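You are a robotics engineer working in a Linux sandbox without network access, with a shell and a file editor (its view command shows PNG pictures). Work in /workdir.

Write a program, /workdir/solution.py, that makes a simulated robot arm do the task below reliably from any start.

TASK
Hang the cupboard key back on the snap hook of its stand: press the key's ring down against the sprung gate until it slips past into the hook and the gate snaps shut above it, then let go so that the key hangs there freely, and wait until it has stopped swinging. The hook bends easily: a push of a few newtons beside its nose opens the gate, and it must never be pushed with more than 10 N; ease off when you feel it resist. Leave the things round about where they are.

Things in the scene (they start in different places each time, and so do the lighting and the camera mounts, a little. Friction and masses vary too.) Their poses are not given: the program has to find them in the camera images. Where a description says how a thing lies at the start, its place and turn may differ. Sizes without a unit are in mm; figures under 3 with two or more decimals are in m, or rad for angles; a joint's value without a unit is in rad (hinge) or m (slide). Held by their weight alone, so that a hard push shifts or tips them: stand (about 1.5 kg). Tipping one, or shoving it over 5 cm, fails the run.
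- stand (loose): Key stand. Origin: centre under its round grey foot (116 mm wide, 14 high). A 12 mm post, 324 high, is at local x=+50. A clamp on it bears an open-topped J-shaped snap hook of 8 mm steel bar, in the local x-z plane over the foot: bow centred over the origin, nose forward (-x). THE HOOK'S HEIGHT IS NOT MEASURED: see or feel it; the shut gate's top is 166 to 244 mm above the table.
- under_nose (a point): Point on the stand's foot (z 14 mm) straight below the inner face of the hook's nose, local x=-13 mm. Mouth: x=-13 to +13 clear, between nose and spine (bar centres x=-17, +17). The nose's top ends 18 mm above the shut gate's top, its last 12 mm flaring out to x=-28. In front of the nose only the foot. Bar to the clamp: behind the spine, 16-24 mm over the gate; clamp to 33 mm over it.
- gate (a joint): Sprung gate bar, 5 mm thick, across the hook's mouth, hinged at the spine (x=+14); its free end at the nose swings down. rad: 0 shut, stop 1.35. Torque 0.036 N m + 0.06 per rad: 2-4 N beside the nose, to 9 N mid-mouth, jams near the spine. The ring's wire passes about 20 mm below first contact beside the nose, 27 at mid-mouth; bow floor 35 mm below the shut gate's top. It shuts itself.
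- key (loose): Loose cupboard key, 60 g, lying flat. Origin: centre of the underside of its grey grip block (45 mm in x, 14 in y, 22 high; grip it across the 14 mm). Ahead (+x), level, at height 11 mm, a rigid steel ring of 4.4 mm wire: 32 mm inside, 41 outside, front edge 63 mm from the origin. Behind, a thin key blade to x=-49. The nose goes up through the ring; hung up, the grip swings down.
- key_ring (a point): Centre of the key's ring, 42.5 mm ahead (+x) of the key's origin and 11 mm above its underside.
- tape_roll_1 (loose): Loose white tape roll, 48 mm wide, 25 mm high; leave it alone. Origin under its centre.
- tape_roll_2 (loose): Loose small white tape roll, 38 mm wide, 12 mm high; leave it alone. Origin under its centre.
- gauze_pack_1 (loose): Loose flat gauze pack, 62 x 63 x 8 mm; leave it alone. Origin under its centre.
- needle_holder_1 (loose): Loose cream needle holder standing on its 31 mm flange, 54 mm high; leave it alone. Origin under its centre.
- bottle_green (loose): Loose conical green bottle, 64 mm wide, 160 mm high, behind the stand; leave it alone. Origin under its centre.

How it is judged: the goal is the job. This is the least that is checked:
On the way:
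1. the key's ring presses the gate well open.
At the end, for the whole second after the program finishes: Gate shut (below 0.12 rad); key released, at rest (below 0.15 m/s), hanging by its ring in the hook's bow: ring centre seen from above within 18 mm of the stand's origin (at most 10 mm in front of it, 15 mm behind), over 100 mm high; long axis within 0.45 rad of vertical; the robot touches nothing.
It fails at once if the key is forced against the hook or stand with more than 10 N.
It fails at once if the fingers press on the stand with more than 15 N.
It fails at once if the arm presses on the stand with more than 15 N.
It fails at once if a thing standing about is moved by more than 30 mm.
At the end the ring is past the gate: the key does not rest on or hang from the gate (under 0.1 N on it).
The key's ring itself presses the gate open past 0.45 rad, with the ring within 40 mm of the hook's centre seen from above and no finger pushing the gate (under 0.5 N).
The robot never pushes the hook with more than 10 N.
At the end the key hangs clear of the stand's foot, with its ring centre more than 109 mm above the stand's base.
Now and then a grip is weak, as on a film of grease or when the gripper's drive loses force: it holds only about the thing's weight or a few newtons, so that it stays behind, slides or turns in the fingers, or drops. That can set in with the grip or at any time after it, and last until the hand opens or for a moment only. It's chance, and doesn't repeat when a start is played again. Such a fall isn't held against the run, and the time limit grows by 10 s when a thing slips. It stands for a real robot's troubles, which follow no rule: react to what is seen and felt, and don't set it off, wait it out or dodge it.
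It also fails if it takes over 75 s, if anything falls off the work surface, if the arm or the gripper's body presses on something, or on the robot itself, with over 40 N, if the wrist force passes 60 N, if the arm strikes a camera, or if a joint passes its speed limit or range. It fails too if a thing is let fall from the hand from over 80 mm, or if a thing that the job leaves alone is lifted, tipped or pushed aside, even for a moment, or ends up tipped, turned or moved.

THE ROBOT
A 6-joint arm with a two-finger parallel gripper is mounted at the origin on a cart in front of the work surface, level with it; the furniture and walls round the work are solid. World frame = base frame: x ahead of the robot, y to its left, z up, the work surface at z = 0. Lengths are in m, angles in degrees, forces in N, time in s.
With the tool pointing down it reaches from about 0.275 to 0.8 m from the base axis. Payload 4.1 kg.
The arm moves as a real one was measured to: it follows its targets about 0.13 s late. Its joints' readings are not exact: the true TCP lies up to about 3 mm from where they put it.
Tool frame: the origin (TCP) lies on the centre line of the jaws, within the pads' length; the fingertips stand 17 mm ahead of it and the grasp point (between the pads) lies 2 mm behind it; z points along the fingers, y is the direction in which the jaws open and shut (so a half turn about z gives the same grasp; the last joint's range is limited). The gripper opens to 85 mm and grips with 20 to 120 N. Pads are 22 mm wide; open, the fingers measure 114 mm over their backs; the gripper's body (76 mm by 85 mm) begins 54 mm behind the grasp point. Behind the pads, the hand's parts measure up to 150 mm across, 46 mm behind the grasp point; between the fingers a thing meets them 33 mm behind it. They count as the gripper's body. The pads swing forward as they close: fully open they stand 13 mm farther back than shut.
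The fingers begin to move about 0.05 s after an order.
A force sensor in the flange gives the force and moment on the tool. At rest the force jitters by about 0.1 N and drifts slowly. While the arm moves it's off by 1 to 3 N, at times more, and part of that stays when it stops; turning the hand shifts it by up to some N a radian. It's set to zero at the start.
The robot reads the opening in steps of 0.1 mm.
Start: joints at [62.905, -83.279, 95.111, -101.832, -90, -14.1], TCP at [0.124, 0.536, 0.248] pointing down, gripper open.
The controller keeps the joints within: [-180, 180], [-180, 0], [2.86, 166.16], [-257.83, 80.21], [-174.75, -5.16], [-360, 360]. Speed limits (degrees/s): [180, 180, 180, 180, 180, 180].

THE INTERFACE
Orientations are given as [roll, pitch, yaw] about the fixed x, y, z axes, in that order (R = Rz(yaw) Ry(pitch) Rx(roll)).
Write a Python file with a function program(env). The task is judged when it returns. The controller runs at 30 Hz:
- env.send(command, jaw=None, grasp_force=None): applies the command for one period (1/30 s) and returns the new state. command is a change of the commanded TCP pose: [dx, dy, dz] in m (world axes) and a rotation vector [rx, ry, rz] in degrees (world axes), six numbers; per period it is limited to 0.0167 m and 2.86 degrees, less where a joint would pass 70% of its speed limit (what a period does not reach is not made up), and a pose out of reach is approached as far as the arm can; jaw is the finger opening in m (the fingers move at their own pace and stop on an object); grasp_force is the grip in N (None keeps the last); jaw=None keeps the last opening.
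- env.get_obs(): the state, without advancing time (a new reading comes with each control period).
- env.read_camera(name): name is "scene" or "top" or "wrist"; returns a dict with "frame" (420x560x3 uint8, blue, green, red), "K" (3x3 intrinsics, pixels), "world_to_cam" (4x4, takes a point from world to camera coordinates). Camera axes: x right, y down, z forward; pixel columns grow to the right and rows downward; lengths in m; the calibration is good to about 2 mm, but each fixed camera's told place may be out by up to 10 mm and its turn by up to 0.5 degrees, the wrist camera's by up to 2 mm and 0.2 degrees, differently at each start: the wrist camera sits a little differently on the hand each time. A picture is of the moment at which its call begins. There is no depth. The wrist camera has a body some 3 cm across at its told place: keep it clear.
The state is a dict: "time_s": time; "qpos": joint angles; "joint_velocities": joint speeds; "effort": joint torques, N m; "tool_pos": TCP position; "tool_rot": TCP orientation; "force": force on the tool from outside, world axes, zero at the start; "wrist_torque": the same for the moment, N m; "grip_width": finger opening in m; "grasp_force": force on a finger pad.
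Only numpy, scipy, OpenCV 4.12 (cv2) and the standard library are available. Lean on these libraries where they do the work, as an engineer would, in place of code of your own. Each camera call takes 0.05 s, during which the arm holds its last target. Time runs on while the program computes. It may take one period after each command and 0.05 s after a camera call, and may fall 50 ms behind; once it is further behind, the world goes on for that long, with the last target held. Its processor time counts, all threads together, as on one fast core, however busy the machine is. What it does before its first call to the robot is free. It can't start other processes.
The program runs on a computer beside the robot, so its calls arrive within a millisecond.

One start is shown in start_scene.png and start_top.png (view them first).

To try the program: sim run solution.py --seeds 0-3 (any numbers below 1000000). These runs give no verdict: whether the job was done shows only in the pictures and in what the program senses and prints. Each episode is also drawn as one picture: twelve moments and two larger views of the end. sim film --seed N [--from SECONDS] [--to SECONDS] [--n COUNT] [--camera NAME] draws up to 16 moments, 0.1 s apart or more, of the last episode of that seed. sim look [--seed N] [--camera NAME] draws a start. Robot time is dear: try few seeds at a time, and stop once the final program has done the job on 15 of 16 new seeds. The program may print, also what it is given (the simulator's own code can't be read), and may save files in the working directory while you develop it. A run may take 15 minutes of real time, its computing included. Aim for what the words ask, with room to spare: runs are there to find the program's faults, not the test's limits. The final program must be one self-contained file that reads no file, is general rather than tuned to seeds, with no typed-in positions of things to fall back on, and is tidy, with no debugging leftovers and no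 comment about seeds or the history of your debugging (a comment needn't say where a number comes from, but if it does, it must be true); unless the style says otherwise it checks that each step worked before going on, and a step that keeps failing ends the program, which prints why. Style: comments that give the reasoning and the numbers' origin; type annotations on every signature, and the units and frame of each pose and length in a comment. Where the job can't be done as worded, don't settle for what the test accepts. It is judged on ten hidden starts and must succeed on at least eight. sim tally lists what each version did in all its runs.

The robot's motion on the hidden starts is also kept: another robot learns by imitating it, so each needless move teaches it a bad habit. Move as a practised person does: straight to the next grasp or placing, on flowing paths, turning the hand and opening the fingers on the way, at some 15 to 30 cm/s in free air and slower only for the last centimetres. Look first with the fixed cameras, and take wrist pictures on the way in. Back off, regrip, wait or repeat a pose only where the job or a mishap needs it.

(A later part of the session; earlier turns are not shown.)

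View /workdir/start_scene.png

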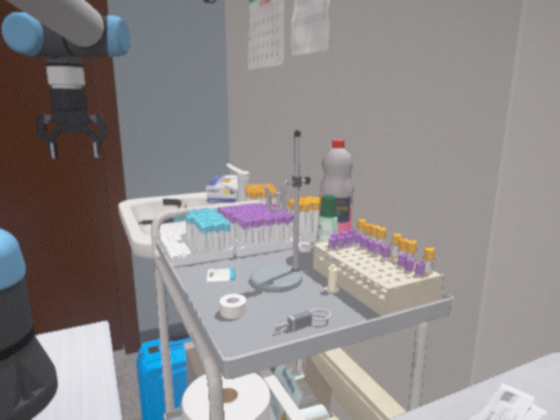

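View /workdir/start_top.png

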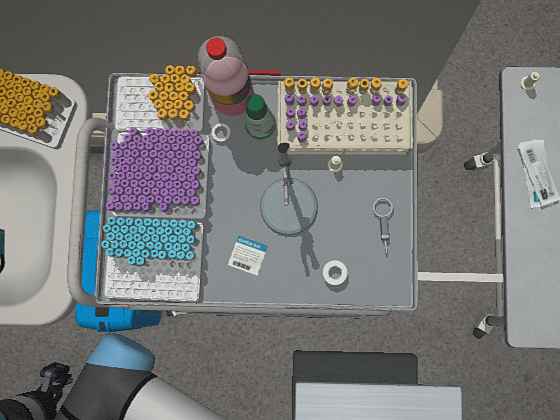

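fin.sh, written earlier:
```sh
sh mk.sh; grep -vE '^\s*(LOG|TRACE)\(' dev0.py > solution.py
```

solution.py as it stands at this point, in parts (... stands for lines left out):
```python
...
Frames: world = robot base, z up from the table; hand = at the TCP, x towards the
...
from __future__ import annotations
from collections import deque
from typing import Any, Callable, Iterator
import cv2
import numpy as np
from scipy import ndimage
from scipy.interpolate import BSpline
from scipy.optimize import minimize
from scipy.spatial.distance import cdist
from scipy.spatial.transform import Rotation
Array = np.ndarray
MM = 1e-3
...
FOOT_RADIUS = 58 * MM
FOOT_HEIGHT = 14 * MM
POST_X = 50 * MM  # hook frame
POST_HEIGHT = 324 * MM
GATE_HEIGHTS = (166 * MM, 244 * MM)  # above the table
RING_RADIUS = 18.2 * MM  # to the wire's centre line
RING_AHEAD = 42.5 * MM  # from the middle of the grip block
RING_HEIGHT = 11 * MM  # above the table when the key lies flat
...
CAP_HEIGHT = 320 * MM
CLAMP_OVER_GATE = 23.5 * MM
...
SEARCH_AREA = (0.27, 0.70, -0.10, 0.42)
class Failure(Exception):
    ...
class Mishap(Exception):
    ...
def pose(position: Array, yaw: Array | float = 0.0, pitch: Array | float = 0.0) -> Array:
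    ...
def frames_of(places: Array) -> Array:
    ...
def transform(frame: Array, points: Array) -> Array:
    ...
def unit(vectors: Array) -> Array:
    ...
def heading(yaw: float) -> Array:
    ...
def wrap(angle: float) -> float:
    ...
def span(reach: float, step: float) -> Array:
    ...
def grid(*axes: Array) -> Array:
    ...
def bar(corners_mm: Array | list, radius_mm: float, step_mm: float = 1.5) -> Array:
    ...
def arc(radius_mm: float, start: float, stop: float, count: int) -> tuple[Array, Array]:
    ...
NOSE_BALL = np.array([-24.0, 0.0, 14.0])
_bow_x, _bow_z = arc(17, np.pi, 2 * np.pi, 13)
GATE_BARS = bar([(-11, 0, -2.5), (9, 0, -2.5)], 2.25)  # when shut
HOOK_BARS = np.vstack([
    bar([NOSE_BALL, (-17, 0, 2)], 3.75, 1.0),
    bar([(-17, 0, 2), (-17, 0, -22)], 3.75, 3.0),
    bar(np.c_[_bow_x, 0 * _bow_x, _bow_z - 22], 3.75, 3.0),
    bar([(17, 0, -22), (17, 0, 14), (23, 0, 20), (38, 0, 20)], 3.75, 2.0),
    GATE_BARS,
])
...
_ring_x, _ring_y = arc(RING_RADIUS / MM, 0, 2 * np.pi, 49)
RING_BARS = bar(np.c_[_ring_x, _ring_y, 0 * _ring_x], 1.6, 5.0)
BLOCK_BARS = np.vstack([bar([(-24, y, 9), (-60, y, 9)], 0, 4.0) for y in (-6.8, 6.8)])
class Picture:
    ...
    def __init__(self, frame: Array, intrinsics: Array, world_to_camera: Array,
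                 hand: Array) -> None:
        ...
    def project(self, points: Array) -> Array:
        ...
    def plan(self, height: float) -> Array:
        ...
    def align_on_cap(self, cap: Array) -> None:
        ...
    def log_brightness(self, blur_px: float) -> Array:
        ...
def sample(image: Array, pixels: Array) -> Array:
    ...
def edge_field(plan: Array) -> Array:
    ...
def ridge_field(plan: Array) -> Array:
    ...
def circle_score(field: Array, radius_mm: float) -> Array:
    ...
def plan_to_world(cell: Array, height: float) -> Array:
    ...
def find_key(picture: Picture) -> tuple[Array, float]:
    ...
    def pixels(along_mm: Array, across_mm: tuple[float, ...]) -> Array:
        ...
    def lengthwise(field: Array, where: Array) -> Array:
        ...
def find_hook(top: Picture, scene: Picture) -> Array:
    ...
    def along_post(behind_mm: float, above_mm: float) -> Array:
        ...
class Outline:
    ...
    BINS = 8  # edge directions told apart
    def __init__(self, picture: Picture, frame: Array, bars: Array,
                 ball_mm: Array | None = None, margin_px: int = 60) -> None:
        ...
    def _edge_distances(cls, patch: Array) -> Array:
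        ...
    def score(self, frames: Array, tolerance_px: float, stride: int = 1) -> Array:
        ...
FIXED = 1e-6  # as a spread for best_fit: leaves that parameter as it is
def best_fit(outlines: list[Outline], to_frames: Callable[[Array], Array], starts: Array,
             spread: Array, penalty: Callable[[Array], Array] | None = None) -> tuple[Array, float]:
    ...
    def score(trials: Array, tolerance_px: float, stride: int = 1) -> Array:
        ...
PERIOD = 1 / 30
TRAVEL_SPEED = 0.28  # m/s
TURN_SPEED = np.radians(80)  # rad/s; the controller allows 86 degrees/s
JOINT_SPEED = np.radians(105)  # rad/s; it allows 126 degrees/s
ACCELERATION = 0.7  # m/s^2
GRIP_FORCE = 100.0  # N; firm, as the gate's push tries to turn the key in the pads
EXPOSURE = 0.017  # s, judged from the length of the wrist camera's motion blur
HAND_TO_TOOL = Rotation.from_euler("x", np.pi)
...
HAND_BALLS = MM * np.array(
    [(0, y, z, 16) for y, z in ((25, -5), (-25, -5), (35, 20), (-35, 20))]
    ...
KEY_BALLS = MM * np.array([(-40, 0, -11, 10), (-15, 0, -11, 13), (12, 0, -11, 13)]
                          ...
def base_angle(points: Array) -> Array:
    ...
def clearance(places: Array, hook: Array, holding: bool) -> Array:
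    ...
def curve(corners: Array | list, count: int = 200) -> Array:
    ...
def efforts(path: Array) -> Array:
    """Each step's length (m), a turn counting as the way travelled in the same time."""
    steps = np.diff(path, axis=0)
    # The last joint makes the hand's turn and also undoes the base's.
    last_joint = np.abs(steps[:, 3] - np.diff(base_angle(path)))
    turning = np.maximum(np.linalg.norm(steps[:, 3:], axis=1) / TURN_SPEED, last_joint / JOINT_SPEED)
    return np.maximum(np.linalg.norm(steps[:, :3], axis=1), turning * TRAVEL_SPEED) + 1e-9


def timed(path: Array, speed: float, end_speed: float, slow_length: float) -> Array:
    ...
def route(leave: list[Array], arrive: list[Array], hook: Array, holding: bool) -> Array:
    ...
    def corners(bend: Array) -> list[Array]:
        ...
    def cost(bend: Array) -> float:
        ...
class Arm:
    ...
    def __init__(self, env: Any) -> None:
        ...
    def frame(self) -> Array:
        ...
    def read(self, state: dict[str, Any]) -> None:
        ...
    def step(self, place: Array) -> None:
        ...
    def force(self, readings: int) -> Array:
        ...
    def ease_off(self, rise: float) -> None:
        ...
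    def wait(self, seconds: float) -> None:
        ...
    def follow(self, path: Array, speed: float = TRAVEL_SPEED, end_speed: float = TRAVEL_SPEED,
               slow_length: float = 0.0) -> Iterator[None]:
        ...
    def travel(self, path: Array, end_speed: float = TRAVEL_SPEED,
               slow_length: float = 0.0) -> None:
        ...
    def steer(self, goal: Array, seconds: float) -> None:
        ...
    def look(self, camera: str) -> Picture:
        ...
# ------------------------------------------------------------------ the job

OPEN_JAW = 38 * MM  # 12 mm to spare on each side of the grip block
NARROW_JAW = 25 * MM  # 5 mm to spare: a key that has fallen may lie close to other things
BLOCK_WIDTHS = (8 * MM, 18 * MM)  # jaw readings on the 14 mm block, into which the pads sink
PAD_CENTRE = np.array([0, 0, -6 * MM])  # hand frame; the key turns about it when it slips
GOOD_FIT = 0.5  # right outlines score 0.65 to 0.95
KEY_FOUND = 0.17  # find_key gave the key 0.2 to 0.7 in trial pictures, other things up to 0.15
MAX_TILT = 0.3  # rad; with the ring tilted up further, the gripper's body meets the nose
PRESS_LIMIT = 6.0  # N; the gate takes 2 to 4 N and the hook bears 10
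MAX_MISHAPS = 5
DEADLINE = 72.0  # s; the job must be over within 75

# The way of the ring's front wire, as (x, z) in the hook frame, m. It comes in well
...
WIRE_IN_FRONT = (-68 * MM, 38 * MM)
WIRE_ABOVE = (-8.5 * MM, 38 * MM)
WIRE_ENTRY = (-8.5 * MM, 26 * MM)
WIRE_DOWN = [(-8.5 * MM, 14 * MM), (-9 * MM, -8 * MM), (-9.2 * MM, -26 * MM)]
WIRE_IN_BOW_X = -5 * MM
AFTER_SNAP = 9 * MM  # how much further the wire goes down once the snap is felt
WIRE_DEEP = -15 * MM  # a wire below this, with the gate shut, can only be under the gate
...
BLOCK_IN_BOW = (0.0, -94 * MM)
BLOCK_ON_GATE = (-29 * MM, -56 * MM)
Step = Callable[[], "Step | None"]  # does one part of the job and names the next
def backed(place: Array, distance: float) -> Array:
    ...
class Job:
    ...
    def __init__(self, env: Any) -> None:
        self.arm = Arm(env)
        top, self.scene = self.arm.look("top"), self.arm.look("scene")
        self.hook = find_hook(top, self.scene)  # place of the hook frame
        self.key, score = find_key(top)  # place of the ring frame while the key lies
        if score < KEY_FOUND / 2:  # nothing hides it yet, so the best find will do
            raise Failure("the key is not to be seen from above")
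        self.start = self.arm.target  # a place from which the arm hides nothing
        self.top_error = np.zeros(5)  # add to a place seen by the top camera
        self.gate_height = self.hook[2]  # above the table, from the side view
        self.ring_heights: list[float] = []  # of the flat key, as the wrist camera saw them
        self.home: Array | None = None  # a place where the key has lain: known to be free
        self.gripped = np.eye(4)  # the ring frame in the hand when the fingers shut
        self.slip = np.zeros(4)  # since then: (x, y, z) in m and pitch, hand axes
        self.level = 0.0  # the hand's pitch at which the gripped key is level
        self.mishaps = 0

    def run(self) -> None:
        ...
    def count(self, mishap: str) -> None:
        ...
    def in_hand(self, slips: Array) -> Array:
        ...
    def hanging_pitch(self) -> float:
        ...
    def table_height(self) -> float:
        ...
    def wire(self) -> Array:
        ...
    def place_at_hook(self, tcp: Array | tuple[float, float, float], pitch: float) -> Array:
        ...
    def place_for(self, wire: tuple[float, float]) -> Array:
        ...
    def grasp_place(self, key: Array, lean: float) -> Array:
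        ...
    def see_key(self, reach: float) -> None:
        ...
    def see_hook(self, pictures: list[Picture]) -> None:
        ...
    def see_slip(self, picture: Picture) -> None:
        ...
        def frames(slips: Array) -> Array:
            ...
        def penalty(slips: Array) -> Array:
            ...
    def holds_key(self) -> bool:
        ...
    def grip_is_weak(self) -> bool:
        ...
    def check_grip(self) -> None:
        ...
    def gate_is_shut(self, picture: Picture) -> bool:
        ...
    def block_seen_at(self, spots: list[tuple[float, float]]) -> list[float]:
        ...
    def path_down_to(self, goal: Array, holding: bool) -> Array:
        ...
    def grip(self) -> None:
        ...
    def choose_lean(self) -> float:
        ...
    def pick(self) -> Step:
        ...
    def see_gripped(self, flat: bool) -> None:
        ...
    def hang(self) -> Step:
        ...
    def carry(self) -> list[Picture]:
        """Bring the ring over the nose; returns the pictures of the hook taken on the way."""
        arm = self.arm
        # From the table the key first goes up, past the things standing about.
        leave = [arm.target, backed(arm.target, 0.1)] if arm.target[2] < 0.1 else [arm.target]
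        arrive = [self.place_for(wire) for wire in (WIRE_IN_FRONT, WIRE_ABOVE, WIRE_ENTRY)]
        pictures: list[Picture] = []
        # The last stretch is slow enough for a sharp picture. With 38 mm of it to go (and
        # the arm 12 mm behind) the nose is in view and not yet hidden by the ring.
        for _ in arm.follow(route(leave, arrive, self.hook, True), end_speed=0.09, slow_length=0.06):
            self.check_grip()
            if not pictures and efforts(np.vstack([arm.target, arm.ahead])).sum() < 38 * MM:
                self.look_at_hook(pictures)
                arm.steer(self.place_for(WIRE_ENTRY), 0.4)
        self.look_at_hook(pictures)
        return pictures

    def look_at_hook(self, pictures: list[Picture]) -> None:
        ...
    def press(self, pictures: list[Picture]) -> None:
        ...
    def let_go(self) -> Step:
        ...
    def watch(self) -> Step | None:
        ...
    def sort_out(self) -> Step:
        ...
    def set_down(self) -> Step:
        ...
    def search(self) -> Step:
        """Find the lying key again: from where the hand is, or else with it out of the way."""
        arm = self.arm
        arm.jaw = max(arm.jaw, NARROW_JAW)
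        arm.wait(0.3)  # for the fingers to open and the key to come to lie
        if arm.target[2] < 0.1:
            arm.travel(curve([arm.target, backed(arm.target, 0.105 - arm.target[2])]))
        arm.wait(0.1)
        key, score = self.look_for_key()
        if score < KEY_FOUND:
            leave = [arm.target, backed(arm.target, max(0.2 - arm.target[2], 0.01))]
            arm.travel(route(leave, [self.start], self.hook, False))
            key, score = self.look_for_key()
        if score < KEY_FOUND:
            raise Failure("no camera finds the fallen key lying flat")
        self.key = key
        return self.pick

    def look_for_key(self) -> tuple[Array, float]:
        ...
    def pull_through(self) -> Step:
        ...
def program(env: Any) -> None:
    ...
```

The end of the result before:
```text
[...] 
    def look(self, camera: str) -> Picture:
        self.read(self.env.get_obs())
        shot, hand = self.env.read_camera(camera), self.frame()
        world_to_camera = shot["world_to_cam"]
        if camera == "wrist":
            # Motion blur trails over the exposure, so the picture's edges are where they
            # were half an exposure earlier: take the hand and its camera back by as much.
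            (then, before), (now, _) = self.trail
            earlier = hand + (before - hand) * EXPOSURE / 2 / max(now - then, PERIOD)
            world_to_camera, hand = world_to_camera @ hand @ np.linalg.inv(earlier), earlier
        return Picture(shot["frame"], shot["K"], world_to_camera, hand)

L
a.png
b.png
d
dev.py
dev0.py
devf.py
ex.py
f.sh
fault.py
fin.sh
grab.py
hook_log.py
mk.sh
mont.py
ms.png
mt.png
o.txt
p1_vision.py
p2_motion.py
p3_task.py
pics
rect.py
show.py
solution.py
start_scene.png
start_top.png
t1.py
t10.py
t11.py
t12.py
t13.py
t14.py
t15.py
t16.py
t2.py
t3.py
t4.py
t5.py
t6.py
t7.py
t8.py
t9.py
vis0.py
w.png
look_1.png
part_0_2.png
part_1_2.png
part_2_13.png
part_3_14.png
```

```bash
cd /workdir && python3 - <<'E'
s=open('p3_task.py').read()
s=s.replace("KEY_FOUND = 0.17  # find_key gave the key 0.2 to 0.7 in trial pictures, other things up to 0.15","KEY_FOUND = 0.25  # find_key gave the key 0.33 to 0.8 in trial pictures, other things up to 0.21")
s=s.replace("if score < KEY_FOUND / 2:  # nothing hides it yet, so the best find will do","if score < KEY_FOUND:")
open('p3_task.py','w').write(s)
E
sh fin.sh; grep -nE "LOG|TRACE|seed" solution.py; awk 'length>100{print FILENAME": "FNR": "length}' solution.py; wc -l solution.py; python3 -c "import ast;ast.parse(open('solution.py').read())"; cat mont.py
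```

```text
solution.py: 496: 101
solution.py: 958: 101
1141 solution.py
import pickle,glob,cv2,numpy as np,os
fs=sorted(glob.glob('d/s_*.pkl'),key=os.path.getmtime)
T=[];S=[]
for f in fs:
    d=pickle.load(open(f,'rb'))
    T.append(cv2.resize(d['top']['frame'][30:330,150:450],None,fx=1.6,fy=1.6,interpolation=cv2.INTER_CUBIC))
    S.append(cv2.resize(d['scene']['frame'][90:390,150:450],None,fx=1.6,fy=1.6,interpolation=cv2.INTER_CUBIC))
for n,L in(('mt',T),('ms',S)):
    cv2.imwrite(n+'.png',np.vstack([np.hstack(L[i:i+4]) for i in range(0,12,4)]))
cv2.imwrite('w.png',d['wrist']['frame'])
```

```bash
cd /workdir && python3 - <<'E'
s=open('p2_motion.py').read()
a="""    turning = np.maximum(np.linalg.norm(steps[:, 3:], axis=1) / TURN_SPEED, last_joint / JOINT_SPEED)
"""
b="""    turn = np.linalg.norm(steps[:, 3:], axis=1)
    turning = np.maximum(turn / TURN_SPEED, last_joint / JOINT_SPEED)  # s
"""
assert a in s
open('p2_motion.py','w').write(s.replace(a,b))
s=open('p3_task.py').read()
a="""        for _ in arm.follow(route(leave, arrive, self.hook, True), end_speed=0.09, slow_length=0.06):
"""
b="""        path = route(leave, arrive, self.hook, True)
        for _ in arm.follow(path, end_speed=0.09, slow_length=0.06):
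"""
assert a in s
open('p3_task.py','w').write(s.replace(a,b))
E
sh fin.sh; awk 'length>100' solution.py; md5sum solution.py; sim run solution.py --seeds 106; sim run solution.py --seeds 300-303
```

```text
f0580ae5b9f84bd7c7864e6b79f860a4  solution.py
seed 106: ran (21.32 s, 0.09 s of it while the program computed)
  peaks (forces smoothed over 0.04 s; joint_speed as a share of its limit): {'wrist_N': 7.25, 'joint_speed': 0.35}
  printed:
    The key hangs still in the hook's bow.
seed 106 drawn, picture: /workdir/pics/film_78_106.png
1 run
seed 300: ran (20.89 s, 0.11 s of it while the program computed)
  peaks (forces smoothed over 0.04 s; joint_speed as a share of its limit): {'wrist_N': 5.91, 'joint_speed': 0.38}
  printed:
    The key hangs still in the hook's bow.
seed 301: ran (20.66 s, 0.12 s of it while the program computed)
  peaks (forces smoothed over 0.04 s; joint_speed as a share of its limit): {'wrist_N': 6.78, 'joint_speed': 0.52}
  printed:
    The key hangs still in the hook's bow.
seed 302: ran (21.87 s, 0.12 s of it while the program computed)
  peaks (forces smoothed over 0.04 s; joint_speed as a share of its limit): {'wrist_N': 8.74, 'joint_speed': 0.23}
  printed:
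    The key hangs still in the hook's bow.
seed 303: ran (21.24 s, 0.11 s of it while the program computed)
  peaks (forces smoothed over 0.04 s; joint_speed as a share of its limit): {'wrist_N': 8.1, 'joint_speed': 0.24}
  printed:
    The key hangs still in the hook's bow.
seed 300 drawn, picture: /workdir/pics/film_82_300.png
seed 301 drawn, picture: /workdir/pics/film_82_301.png
seed 302 drawn, picture: /workdir/pics/film_82_302.png
seed 303 drawn, picture: /workdir/pics/film_82_303.png
4 run
```

View /workdir/pics/film_78_106.png

```bash
cd /workdir && sim run solution.py --seeds 304-309
```

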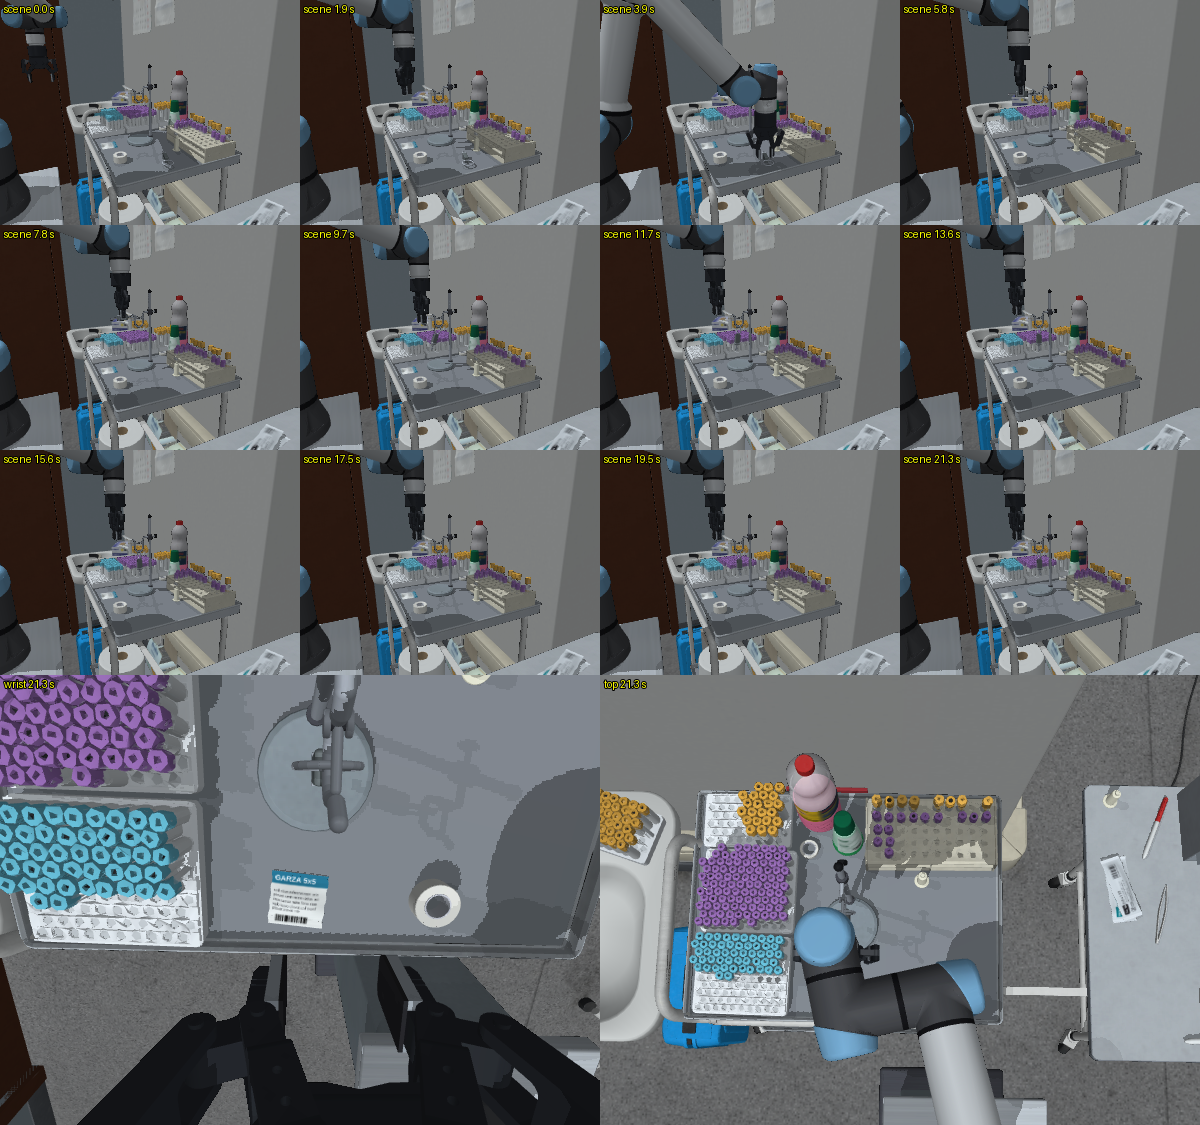

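```text
seed 304: ran (22.12 s, 0.11 s of it while the program computed)
  peaks (forces smoothed over 0.04 s; joint_speed as a share of its limit): {'wrist_N': 6.04, 'joint_speed': 0.56}
  printed:
    The key hangs still in the hook's bow.
seed 305: ran (20.87 s, 0.11 s of it while the program computed)
  peaks (forces smoothed over 0.04 s; joint_speed as a share of its limit): {'wrist_N': 7.44, 'joint_speed': 0.32}
  printed:
    The key hangs still in the hook's bow.
seed 306: ran (21.77 s, 0.13 s of it while the program computed)
  peaks (forces smoothed over 0.04 s; joint_speed as a share of its limit): {'wrist_N': 6.96, 'joint_speed': 0.52}
  printed:
    The key hangs still in the hook's bow.
seed 307: ran (20.55 s, 0.12 s of it while the program computed)
  peaks (forces smoothed over 0.04 s; joint_speed as a share of its limit): {'wrist_N': 7.47, 'joint_speed': 0.56}
  printed:
    The key hangs still in the hook's bow.
seed 308: ran (22.35 s, 0.1 s of it while the program computed)
  peaks (forces smoothed over 0.04 s; joint_speed as a share of its limit): {'wrist_N': 7.19, 'joint_speed': 0.37}
  printed:
    The key hangs still in the hook's bow.
seed 309: ran (20.22 s, 0.12 s of it while the program computed)
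  peaks (forces smoothed over 0.04 s; joint_speed as a share of its limit): {'wrist_N': 7.7, 'joint_speed': 0.28}
  printed:
    The key hangs still in the hook's bow.
seed 304 drawn, picture: /workdir/pics/film_88_304.png
seed 305 drawn, picture: /workdir/pics/film_88_305.png
seed 306 drawn, picture: /workdir/pics/film_88_306.png
seed 307 drawn, picture: /workdir/pics/film_88_307.png
seed 308 drawn, picture: /workdir/pics/film_88_308.png
seed 309 drawn, picture: /workdir/pics/film_88_309.png
6 run
```

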